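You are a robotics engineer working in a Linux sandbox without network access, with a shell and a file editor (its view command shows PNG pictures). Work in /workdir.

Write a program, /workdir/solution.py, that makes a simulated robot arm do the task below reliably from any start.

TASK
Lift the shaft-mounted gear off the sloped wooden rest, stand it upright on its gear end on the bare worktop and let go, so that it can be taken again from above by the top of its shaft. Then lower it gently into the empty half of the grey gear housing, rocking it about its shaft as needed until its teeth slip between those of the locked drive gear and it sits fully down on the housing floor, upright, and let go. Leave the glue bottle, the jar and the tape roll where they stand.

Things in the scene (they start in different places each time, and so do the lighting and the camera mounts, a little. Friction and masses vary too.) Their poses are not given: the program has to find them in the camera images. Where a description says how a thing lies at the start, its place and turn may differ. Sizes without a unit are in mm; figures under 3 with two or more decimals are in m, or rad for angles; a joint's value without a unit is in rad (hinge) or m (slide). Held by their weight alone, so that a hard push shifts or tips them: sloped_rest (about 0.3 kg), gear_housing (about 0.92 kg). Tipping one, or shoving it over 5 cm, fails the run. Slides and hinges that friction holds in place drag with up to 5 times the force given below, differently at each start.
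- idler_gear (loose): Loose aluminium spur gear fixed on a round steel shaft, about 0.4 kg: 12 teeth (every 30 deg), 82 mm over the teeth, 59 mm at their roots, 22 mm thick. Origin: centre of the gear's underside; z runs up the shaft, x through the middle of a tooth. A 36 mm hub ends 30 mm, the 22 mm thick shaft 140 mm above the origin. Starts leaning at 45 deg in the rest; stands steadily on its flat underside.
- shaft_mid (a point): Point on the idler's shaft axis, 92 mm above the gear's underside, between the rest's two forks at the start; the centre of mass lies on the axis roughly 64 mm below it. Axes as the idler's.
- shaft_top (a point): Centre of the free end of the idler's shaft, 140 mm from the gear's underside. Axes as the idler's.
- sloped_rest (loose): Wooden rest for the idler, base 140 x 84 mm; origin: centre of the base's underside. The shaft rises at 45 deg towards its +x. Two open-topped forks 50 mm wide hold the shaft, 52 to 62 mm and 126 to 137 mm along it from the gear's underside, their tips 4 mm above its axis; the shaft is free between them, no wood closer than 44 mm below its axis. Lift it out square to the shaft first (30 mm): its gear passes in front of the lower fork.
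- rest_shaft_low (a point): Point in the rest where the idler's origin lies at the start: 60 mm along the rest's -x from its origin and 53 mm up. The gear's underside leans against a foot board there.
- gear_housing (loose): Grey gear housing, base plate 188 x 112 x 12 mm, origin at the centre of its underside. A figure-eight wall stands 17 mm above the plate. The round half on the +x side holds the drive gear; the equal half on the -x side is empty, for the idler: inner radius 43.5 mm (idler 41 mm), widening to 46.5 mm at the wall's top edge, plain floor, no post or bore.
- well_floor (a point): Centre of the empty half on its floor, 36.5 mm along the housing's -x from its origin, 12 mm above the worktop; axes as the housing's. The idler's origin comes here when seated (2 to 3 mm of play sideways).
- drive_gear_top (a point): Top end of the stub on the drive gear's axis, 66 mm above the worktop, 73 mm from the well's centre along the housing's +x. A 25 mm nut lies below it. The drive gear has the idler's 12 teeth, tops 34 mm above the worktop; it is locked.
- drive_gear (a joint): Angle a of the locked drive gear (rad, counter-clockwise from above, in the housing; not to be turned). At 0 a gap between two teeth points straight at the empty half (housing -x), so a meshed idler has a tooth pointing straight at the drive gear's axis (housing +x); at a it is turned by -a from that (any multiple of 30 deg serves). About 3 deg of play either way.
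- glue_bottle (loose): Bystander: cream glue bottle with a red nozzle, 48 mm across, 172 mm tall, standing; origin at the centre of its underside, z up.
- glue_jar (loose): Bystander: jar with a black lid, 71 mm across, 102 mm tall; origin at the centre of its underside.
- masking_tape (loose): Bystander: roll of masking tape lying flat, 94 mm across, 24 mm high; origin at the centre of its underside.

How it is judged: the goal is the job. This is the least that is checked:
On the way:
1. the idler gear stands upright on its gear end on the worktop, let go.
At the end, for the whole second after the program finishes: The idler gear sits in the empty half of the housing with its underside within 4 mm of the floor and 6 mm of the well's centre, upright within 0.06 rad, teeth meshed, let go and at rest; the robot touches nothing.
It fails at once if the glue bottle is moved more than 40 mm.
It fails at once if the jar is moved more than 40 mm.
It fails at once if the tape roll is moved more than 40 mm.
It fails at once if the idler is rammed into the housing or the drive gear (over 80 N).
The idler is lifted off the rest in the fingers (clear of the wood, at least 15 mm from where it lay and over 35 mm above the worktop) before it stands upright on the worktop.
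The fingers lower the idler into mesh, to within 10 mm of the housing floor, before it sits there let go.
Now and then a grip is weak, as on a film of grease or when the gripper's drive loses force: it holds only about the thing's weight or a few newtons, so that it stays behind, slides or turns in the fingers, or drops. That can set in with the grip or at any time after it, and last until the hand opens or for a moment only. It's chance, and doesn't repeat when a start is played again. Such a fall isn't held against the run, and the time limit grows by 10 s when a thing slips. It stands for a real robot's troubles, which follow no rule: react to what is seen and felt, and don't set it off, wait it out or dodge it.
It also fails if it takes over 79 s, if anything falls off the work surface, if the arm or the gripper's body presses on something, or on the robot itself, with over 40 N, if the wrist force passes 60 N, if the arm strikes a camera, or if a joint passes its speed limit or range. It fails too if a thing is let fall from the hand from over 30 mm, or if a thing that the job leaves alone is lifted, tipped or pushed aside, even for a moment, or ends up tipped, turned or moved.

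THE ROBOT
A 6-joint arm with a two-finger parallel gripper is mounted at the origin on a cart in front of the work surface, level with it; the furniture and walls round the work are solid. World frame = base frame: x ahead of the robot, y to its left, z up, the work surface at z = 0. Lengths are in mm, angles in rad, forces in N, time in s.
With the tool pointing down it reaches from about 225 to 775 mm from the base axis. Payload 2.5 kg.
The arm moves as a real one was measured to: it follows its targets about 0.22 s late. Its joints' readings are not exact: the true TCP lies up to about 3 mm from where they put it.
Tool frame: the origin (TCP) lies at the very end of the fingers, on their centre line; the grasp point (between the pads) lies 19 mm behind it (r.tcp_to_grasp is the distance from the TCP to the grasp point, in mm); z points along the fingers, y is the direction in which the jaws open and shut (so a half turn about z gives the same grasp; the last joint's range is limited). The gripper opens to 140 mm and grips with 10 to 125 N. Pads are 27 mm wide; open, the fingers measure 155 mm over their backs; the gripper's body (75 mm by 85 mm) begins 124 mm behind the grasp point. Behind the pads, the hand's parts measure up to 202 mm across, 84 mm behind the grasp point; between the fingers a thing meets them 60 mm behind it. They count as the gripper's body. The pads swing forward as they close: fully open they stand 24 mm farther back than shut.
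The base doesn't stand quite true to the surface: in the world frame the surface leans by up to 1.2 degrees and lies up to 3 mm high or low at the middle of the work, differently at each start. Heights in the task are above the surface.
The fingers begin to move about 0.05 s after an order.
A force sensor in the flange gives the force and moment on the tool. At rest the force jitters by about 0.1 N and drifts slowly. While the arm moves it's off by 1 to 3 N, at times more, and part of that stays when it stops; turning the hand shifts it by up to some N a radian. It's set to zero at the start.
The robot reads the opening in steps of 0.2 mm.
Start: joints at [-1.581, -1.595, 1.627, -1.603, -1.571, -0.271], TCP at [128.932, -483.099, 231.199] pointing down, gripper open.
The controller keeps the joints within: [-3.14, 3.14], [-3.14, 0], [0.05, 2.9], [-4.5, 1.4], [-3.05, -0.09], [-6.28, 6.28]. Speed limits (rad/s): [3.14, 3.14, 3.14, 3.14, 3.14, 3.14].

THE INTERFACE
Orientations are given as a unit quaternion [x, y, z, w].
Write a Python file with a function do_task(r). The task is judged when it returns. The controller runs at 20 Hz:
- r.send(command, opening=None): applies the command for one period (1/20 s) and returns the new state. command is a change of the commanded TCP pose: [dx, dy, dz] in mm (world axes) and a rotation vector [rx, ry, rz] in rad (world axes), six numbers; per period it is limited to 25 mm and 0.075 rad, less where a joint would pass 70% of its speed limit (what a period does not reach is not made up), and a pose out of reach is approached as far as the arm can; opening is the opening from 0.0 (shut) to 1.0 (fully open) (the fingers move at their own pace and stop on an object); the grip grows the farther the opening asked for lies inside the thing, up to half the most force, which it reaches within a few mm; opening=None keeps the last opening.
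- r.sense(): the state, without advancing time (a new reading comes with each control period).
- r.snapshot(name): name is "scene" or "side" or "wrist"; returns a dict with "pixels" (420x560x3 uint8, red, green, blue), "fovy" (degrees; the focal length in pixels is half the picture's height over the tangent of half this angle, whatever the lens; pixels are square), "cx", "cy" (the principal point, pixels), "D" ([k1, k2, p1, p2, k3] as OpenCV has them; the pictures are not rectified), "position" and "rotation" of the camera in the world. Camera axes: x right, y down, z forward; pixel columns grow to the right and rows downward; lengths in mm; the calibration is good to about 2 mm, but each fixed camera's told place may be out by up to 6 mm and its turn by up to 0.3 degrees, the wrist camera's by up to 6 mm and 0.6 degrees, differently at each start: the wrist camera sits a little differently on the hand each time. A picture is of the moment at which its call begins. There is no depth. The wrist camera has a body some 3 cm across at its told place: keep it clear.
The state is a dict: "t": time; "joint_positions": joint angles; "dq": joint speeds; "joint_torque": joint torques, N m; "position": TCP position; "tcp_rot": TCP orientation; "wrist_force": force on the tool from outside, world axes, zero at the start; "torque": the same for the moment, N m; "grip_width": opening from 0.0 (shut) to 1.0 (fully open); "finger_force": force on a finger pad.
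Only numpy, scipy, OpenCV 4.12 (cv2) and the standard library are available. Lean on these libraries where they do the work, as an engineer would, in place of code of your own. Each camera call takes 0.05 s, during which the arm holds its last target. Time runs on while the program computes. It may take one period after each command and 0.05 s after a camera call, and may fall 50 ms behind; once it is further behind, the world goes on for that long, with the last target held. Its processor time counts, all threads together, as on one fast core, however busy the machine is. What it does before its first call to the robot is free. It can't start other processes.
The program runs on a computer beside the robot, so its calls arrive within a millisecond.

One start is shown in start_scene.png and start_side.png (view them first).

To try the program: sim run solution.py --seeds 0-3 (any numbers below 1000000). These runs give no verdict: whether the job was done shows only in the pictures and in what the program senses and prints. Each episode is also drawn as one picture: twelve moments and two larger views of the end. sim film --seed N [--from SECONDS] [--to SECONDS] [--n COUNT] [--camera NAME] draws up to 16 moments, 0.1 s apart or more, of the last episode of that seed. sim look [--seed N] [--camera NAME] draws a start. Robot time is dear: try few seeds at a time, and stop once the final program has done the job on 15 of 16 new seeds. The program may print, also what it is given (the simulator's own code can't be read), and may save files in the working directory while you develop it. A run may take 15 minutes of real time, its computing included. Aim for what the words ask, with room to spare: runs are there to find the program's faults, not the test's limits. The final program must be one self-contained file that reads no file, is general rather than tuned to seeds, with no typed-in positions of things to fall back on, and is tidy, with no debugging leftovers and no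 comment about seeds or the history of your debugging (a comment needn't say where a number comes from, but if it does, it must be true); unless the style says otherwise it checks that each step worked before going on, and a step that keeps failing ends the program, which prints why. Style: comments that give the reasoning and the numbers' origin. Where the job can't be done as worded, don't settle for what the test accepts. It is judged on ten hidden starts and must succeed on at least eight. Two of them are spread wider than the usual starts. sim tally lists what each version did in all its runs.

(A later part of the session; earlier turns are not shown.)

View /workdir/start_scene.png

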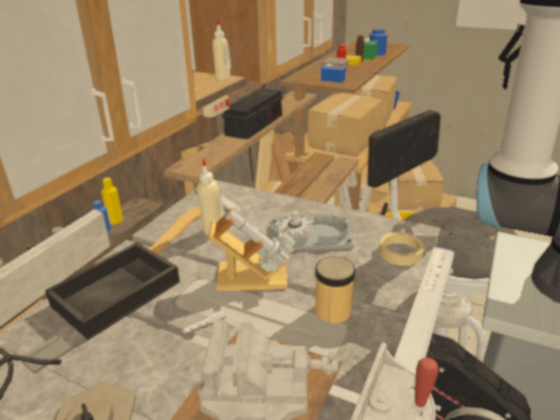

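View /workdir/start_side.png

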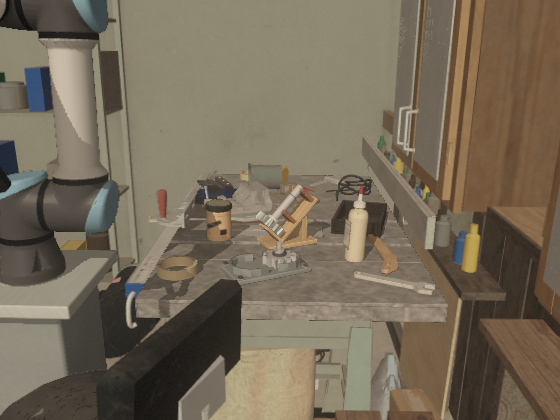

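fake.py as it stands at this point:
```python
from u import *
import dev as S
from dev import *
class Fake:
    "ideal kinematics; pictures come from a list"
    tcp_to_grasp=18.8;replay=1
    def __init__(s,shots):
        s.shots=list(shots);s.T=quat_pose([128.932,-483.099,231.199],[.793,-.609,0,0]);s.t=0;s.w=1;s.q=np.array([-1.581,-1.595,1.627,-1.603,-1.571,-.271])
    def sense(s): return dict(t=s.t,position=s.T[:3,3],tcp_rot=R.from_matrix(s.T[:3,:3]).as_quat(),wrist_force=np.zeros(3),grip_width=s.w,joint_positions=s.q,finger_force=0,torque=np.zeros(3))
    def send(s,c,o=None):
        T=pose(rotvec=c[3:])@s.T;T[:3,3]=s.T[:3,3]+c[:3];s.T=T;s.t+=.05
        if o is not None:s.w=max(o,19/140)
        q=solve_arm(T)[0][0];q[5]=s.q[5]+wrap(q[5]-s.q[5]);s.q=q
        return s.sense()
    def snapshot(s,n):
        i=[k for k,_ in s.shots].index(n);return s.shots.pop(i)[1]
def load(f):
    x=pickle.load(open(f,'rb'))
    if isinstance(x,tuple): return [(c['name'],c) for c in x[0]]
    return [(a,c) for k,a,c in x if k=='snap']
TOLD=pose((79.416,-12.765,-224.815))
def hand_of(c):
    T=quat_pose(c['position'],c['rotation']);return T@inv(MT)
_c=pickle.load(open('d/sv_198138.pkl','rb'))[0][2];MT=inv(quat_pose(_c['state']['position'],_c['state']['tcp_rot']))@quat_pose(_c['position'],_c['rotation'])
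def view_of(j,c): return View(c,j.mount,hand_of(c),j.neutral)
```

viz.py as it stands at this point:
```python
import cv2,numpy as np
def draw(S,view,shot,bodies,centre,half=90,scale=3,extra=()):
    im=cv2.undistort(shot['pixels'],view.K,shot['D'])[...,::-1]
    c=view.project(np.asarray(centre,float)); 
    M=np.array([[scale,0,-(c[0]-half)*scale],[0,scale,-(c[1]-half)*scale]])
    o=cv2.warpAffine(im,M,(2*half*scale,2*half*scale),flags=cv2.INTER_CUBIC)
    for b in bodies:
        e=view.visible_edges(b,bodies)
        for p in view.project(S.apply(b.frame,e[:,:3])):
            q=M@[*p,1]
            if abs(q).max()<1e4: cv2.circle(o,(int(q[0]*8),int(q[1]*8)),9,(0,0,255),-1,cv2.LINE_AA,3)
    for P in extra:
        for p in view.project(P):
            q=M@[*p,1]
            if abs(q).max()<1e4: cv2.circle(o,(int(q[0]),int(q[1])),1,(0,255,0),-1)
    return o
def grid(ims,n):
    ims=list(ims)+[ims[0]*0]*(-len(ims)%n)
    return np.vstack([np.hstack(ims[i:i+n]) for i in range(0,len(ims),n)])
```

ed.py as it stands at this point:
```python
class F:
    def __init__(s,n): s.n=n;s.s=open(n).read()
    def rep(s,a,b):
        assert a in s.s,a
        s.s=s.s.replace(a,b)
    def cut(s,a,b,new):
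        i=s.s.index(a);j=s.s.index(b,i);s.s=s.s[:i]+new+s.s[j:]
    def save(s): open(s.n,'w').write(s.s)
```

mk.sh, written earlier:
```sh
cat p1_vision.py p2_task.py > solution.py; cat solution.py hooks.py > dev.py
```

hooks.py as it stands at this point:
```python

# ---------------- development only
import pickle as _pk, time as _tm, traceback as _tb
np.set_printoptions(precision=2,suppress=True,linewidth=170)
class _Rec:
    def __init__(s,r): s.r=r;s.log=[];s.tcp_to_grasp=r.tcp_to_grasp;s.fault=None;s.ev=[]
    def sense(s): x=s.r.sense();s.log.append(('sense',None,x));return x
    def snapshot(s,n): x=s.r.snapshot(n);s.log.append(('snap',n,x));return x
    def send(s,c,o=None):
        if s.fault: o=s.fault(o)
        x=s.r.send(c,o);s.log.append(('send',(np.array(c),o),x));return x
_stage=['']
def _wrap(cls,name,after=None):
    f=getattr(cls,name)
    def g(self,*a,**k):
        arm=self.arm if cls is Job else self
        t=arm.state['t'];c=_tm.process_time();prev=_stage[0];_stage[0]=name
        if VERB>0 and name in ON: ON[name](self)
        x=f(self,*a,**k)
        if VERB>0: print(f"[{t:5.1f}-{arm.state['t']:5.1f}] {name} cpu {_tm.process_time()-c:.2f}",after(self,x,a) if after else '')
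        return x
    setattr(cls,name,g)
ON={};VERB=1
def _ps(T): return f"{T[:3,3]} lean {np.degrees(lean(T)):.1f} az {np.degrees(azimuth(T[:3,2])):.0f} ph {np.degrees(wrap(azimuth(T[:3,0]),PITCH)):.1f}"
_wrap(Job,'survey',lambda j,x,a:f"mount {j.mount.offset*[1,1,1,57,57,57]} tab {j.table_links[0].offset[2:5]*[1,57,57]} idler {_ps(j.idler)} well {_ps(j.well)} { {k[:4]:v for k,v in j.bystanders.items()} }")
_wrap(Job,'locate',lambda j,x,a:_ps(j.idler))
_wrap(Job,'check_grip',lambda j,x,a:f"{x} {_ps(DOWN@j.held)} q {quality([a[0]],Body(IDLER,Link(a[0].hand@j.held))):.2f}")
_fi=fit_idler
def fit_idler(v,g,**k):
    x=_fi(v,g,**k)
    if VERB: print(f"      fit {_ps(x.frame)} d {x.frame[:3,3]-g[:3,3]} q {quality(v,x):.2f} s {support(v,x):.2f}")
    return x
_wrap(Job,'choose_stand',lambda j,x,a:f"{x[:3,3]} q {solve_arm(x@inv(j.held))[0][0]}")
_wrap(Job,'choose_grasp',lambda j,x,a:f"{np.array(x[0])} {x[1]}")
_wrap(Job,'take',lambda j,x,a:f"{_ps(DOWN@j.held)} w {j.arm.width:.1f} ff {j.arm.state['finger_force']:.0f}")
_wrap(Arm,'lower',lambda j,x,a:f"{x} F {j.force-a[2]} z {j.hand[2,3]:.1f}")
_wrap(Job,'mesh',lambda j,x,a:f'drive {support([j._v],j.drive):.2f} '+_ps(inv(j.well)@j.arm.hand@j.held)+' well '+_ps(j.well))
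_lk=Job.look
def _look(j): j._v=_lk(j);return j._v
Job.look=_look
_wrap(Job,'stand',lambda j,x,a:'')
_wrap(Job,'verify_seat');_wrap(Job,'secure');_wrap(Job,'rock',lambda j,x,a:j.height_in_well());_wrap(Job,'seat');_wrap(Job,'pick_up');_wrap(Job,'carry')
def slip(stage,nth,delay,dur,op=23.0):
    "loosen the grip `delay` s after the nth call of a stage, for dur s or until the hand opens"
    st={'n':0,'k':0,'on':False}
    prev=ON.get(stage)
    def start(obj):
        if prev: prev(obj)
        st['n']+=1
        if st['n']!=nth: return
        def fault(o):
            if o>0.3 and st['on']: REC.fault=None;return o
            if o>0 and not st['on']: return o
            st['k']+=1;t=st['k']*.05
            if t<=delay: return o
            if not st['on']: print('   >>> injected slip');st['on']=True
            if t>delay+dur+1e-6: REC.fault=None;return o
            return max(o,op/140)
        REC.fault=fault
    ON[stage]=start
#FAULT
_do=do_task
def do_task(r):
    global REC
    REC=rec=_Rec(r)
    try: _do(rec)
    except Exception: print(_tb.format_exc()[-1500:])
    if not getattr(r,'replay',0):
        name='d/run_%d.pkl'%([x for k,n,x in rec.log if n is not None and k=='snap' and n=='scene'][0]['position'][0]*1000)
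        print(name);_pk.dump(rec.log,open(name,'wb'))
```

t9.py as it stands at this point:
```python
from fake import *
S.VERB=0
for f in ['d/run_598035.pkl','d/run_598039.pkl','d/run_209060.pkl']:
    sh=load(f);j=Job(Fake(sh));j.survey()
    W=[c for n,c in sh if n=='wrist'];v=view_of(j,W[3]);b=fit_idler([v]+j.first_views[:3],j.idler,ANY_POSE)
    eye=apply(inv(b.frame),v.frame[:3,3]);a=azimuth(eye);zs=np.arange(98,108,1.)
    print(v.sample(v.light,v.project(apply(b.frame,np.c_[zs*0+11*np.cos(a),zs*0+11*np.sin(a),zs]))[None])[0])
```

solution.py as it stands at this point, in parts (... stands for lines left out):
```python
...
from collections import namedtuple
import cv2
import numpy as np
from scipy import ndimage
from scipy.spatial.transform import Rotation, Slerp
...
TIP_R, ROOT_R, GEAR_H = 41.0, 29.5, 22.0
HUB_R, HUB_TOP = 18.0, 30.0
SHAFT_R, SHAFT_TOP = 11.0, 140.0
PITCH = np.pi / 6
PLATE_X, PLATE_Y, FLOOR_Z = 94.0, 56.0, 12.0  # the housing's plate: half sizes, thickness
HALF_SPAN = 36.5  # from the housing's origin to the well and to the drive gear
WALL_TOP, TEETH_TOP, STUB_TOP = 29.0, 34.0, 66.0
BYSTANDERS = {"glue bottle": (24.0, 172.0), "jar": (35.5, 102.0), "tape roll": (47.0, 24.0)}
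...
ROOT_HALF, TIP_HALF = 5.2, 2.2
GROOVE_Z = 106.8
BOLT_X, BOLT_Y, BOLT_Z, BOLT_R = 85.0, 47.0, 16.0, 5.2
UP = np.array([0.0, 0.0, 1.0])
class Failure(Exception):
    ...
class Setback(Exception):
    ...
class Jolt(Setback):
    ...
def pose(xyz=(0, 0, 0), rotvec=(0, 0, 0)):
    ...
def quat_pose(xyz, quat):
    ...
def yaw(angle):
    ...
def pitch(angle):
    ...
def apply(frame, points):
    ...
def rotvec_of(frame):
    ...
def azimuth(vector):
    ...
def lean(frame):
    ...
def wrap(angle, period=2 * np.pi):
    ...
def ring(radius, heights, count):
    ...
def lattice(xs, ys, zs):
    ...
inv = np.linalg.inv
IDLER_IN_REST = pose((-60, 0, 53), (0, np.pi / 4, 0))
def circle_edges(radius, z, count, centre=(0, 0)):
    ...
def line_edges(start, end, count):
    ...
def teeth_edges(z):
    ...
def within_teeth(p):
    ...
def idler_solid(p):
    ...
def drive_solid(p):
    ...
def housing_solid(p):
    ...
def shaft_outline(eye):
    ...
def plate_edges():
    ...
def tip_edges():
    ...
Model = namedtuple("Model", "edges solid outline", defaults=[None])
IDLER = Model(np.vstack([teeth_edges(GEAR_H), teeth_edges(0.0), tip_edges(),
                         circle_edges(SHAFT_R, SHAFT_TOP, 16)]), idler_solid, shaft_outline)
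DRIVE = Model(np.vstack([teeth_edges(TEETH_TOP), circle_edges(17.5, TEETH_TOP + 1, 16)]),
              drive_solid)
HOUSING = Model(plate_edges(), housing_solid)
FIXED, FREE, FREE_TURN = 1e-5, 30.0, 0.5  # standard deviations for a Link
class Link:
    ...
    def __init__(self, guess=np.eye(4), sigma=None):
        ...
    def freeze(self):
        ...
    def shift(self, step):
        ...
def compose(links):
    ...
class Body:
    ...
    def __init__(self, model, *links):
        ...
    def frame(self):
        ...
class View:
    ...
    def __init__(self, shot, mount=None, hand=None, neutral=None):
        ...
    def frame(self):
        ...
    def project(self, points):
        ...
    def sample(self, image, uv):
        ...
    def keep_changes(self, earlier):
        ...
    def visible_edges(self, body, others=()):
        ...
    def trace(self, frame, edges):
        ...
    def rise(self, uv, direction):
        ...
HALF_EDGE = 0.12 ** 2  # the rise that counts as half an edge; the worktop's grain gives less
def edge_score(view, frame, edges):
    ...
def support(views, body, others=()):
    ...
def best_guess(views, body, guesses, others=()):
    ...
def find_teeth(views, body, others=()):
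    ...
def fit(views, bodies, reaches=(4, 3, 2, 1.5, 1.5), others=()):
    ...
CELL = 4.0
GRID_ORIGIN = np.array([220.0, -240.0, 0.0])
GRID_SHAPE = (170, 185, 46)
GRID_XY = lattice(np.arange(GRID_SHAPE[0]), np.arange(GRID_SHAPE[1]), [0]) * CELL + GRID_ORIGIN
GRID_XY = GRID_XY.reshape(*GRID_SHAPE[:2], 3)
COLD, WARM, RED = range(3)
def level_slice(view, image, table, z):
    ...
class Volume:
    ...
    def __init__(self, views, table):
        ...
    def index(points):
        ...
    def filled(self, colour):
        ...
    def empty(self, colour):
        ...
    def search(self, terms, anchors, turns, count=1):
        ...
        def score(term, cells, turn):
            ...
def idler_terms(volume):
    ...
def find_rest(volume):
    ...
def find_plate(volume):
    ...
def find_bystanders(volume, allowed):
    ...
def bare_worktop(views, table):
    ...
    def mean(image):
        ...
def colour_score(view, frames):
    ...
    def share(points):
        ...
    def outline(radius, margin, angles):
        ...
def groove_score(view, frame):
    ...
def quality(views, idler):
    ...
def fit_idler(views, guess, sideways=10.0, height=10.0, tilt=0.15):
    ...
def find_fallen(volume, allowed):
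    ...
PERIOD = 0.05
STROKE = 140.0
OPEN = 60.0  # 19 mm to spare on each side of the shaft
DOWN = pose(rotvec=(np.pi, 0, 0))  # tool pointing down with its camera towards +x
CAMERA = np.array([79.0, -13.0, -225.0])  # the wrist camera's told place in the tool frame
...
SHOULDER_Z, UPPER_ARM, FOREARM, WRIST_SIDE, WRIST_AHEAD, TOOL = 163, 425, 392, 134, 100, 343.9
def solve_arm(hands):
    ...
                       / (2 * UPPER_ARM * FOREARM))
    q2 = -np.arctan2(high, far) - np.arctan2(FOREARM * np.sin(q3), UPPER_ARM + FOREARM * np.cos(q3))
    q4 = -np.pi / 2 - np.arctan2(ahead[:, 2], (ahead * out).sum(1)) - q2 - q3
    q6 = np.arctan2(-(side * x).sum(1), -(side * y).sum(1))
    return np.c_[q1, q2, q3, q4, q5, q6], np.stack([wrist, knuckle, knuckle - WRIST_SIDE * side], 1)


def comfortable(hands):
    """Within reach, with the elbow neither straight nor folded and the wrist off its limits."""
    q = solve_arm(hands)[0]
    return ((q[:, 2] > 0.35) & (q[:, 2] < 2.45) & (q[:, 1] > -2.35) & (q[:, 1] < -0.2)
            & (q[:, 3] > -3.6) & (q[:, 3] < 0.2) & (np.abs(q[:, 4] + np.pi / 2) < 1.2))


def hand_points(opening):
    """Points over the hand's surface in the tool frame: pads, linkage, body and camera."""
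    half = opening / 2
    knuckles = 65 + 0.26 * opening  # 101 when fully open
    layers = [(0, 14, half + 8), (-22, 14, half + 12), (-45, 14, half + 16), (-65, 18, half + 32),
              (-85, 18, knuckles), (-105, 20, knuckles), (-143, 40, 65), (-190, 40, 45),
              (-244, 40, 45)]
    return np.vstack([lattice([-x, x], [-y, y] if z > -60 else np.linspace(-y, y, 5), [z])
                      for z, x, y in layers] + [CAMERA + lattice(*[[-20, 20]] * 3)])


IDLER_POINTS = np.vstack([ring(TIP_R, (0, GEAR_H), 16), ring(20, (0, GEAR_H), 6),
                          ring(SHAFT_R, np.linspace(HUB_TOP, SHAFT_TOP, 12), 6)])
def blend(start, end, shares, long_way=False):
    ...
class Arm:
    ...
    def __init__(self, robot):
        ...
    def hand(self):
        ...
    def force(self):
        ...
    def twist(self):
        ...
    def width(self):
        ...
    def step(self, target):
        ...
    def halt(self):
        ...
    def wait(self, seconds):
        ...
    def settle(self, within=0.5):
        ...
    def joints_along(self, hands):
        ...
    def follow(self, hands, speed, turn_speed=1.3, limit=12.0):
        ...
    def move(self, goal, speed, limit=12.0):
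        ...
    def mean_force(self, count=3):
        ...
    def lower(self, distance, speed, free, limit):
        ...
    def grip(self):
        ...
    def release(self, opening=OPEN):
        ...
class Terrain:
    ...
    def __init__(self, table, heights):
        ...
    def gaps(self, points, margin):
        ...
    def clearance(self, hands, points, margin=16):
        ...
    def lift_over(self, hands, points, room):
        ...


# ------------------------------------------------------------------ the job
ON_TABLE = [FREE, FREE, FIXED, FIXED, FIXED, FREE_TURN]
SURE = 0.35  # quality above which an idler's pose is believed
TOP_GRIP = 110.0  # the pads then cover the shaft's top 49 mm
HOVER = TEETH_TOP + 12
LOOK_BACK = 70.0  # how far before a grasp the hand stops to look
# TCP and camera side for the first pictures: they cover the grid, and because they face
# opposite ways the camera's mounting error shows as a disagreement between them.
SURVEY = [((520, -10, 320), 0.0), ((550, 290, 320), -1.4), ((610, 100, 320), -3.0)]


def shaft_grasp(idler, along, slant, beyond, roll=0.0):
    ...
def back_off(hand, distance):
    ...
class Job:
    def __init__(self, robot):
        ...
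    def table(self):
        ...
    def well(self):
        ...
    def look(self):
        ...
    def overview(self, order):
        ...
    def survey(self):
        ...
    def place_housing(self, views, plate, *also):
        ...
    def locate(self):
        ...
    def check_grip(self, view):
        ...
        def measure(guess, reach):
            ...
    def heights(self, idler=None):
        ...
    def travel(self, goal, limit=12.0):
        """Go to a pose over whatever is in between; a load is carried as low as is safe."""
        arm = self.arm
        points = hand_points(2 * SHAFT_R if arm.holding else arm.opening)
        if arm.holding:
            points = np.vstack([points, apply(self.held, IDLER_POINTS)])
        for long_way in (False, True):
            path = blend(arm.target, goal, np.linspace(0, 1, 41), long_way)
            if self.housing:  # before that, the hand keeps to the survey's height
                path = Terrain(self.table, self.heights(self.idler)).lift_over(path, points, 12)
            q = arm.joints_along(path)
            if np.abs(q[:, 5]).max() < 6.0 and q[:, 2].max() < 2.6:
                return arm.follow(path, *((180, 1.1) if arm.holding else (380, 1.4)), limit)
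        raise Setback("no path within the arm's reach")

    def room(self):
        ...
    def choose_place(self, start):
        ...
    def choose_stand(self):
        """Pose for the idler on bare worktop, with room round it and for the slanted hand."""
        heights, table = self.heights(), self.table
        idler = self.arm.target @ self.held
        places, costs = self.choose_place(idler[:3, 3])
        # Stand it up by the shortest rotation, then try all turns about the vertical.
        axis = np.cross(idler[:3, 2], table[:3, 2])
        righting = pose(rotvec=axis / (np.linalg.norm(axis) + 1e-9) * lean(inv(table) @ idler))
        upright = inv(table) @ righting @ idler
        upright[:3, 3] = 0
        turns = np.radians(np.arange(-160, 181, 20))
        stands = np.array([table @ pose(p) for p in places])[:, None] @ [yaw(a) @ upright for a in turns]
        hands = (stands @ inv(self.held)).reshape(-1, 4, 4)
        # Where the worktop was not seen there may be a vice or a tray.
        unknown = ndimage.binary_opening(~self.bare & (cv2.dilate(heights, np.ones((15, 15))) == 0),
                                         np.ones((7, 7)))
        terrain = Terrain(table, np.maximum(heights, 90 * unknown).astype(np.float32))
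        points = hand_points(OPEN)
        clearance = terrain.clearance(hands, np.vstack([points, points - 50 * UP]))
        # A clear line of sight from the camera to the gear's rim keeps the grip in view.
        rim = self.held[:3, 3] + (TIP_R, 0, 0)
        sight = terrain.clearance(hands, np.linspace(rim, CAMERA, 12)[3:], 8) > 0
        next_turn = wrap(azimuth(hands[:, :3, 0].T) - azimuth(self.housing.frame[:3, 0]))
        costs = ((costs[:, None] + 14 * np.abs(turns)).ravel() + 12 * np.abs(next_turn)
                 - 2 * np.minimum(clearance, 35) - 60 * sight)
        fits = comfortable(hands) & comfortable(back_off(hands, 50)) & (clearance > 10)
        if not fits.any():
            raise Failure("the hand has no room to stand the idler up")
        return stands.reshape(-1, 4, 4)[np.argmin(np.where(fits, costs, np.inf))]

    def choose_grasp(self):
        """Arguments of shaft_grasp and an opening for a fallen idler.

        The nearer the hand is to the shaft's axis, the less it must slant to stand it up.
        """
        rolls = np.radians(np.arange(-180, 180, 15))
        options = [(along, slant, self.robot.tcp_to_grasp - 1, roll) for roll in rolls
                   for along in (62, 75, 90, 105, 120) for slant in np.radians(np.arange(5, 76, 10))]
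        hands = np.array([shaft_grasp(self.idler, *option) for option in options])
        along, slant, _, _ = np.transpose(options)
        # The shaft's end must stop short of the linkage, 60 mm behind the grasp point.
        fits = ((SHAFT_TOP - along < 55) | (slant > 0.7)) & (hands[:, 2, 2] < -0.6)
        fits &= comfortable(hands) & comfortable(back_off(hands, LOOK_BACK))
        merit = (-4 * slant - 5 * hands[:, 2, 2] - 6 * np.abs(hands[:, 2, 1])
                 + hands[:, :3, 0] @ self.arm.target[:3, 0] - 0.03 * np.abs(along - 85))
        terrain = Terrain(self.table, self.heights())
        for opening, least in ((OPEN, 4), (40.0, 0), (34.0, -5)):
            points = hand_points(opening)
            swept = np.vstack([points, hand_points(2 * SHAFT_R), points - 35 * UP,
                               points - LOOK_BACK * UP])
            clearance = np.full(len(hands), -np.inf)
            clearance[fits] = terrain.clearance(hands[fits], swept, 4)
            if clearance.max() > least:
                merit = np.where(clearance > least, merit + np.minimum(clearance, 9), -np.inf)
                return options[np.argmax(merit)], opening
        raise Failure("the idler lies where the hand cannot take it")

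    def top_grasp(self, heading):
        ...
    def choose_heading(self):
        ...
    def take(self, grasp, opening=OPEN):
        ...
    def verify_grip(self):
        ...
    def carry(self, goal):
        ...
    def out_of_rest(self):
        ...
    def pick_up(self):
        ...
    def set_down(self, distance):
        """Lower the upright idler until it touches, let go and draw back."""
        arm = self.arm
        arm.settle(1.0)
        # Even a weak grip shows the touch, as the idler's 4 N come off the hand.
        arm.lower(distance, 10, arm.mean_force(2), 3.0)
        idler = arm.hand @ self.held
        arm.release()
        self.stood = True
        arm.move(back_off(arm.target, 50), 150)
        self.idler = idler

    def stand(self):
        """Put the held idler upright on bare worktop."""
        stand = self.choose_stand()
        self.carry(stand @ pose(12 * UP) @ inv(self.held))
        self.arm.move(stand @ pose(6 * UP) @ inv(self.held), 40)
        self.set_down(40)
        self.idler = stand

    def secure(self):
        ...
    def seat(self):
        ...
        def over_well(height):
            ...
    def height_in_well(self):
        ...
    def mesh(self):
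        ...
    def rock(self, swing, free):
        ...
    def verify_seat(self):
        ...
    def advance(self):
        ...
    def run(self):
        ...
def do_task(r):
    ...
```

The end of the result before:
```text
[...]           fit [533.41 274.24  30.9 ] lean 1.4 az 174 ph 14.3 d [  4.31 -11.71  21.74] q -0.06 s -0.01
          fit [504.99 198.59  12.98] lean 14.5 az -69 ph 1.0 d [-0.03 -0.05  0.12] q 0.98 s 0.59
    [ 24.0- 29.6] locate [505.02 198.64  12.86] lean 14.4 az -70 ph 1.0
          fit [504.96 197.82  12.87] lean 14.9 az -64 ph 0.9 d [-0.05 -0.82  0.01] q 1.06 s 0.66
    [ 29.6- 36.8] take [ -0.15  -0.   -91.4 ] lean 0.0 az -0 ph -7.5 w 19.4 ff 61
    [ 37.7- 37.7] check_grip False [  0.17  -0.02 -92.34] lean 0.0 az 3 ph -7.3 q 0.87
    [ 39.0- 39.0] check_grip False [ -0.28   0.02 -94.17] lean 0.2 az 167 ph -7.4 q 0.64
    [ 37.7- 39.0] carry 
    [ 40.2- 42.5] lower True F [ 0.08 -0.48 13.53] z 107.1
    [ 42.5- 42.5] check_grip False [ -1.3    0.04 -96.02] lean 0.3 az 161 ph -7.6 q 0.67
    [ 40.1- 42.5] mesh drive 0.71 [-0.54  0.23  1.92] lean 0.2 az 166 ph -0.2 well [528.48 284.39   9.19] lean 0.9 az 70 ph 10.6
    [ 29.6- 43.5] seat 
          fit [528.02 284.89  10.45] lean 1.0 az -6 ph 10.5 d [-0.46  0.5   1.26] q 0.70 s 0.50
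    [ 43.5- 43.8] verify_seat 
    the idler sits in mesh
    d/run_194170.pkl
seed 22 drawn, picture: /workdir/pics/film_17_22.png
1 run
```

```bash
cd /workdir; cat > t11.py <<'E'
from fake import *
import viz,sys
S.VERB=0
sh=load(sys.argv[1]);j=Job(Fake(sh));j.survey()
W=[c for n,c in sh if n=='wrist'];ims=[]
V=[view_of(j,c) for c in W[-3:]]
g=pose((446.61,224.51,45.5))@yaw(np.radians(161))@pitch(np.radians(101.4))
b=fit_idler(V,g)
for v,c in zip(V,W[-3:]): ims.append(viz.draw(S,v,c,[b],apply(b.frame,60*UP),half=75,scale=4))
cv2.imwrite('m.png',viz.grid(ims,3))
E
python3 t11.py d/run_216344.pkl
```

View /workdir/m.png

View /workdir/pics/film_16_21.png

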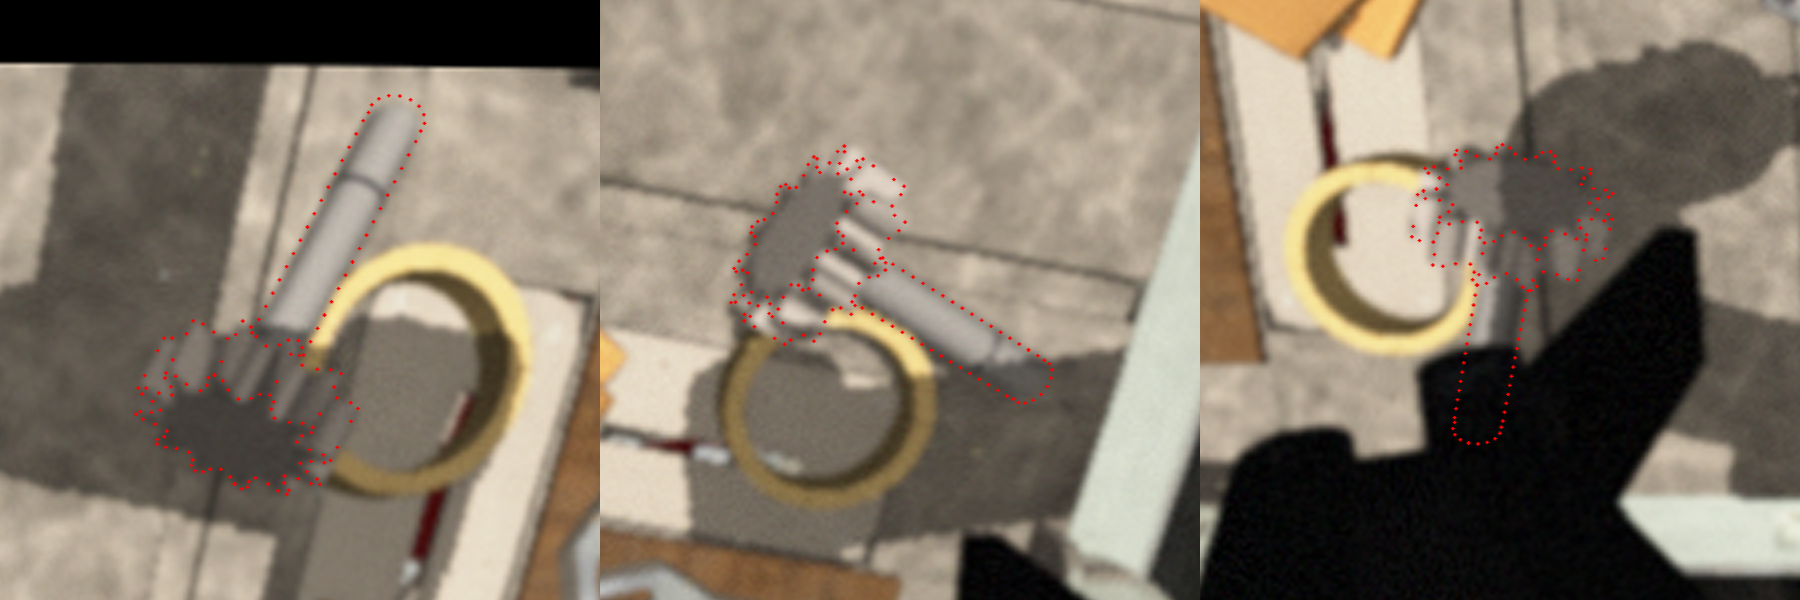

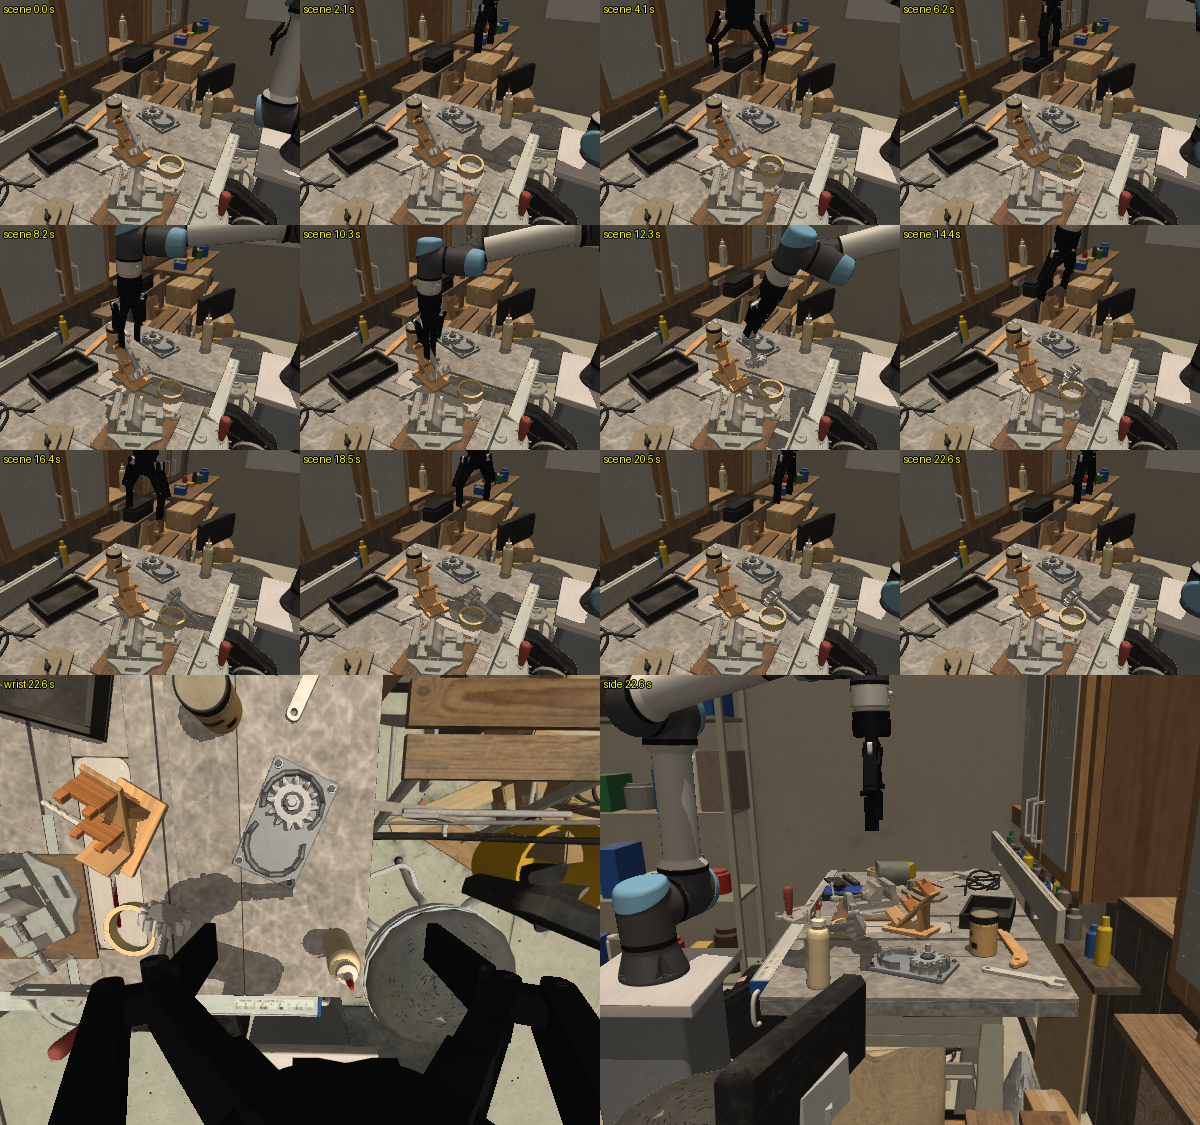

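```bash
cd /workdir; python3 - <<'E'
from ed import F
f=F('p2_task.py')
f.cut("def comfortable","def hand_points",'''def comfortable(hands):
    """Within reach, off the joints' limits, and with the camera clear of the forearm's end."""
    q, wrists = solve_arm(hands)
    camera = hands[:, :3, :3] @ CAMERA + hands[:, :3, 3]
    forearm_end = np.linspace(wrists[:, 1], wrists[:, 2], 5)
    return ((q[:, 2] > 0.35) & (q[:, 2] < 2.6) & (q[:, 1] > -2.35) & (q[:, 1] < -0.2)
            & (q[:, 3] > -3.5) & (q[:, 3] < 0.2) & (np.abs(q[:, 4] + np.pi / 2) < 1.1)
            & (np.linalg.norm(forearm_end - camera, axis=2).min(0) > 95))


''')
f.rep("q[:, 2].max() < 2.6:","q[:, 2].max() < 2.75:")
f.rep("np.arange(5, 76, 10)","np.arange(5, 96, 10)")
f.rep("merit = (-4 * slant - 5","merit = (-4 * slant - 15 * np.maximum(slant - MAX_SLANT, 0) - 5")
f.rep("LOOK_BACK = 70.0","MAX_SLANT = np.radians(62)  # any flatter and the camera comes too near the bench\nLOOK_BACK = 70.0")
f.rep("""        upright[:3, 3] = 0
""","""        upright[:3, 3] = 0
        # Held nearly square to its shaft, it is set on its rim and settles when let go:
        # with its centre of mass 28 mm up it rights itself from as far as 55 degrees.
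        fingers = (upright @ inv(self.held))[:3, 2]
        tip = max(np.arccos(np.clip(-fingers[2], -1, 1)) - MAX_SLANT, 0)
        about = yaw(azimuth(fingers))
        tipping = about @ pose((TIP_R, 0, 0)) @ pitch(tip) @ pose((-TIP_R, 0, 0)) @ inv(about)
        leaning = tipping @ upright
""")
f.rep("""        hands = (stands @ inv(self.held)).reshape(-1, 4, 4)""","""        hands = (stands @ inv(upright) @ leaning @ inv(self.held)).reshape(-1, 4, 4)""")
f.rep("""        return stands.reshape(-1, 4, 4)[np.argmin(np.where(fits, costs, np.inf))]""","""        best = np.argmin(np.where(fits, costs, np.inf))
        return stands.reshape(-1, 4, 4)[best], hands[best] @ self.held""")
f.rep('''"""Pose for the idler on bare worktop, with room round it and for the slanted hand."""''','''"""The idler's poses standing and on touching down, with room for the slanted hand."""''')
f.rep("""        stand = self.choose_stand()
        self.carry(stand @ pose(12 * UP) @ inv(self.held))
        self.arm.move(stand @ pose(6 * UP) @ inv(self.held), 40)""","""        stand, touchdown = self.choose_stand()
        self.carry(pose(12 * UP) @ touchdown @ inv(self.held))
        self.arm.move(pose(6 * UP) @ touchdown @ inv(self.held), 40)""")
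f.rep("Lower the upright idler until","Lower the idler until")
f.save()
f=F('hooks.py');f.rep('f"{x[:3,3]} q {solve_arm(x@inv(j.held))[0][0]}"','f"{x[0][:3,3]} tip {np.degrees(lean(x[1])):.0f} q {solve_arm(x[1]@inv(j.held))[0][0]}"');f.save()
E
sh mk.sh; cat > t12.py <<'E'
from fake import *
import collections
S.VERB=0
rng=np.random.default_rng(0);cnt=collections.Counter()
for f in ['d/run_216344.pkl','d/run_194170.pkl','d/run_598035.pkl','d/sv_202124.pkl','d/sv_215976.pkl']:
    j=Job(Fake(load(f)));j.survey();T=Terrain(j.table,j.heights());room=j.room();n=0
    while n<14:
        p=np.array([rng.uniform(350,700),rng.uniform(-30,300),45.5]);g=j.table@pose(p)@yaw(rng.uniform(-3.14,3.14))@pitch(np.radians(104))
        P=apply(g,IDLER_POINTS)
        if T.gaps(P,0).min()<-2 or P[:,0].min()<280: continue
        n+=1;j.idler=g;j.arm.target=pose((610,100,320))@yaw(-3)@DOWN
        try:
            o,op=j.choose_grasp();h=shaft_grasp(g,*o);j.held=inv(h)@g;j.arm.target=pose(46*UP)@h
            a,b=j.choose_stand();k=f'ok open {op} slant {np.degrees(o[1]):.0f} tip {np.degrees(lean(inv(j.table)@b)):.0f}'
        except Failure as e: k=str(e);print(f,p,np.degrees(azimuth(g[:3,2])),k,o)
        cnt[k]+=1
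for k,v in sorted(cnt.items()):print(v,k)
E
python3 t12.py
```

```text
d/run_194170.pkl [697.91 227.79  45.5 ] -5.421314039350128 the idler lies where the hand cannot take it (62, np.float64(1.1344640137963142), 17.8, np.float64(0.0))
d/run_194170.pkl [613.57 114.95  45.5 ] 31.6593339188274 the idler lies where the hand cannot take it (75, np.float64(1.1344640137963142), 17.8, np.float64(0.0))
d/sv_202124.pkl [474.37 180.35  45.5 ] 63.26100866385645 the idler lies where the hand cannot take it (75, np.float64(1.3089969389957472), 17.8, np.float64(0.0))
d/sv_202124.pkl [481.11 126.16  45.5 ] -101.99202676063548 the idler lies where the hand cannot take it (62, np.float64(0.9599310885968813), 17.8, np.float64(0.0))
Traceback (most recent call last):
  File "/workdir/t12.py", line 6, in <module>
    j=Job(Fake(load(f)));j.survey();T=Terrain(j.table,j.heights());room=j.room();n=0
                         ~~~~~~~~^^
  File "/workdir/dev.py", line 1397, in g
    x=f(self,*a,**k)
  File "/workdir/dev.py", line 924, in survey
    raise Failure("the gears' teeth cannot be made out")
dev.Failure: the gears' teeth cannot be made out
```

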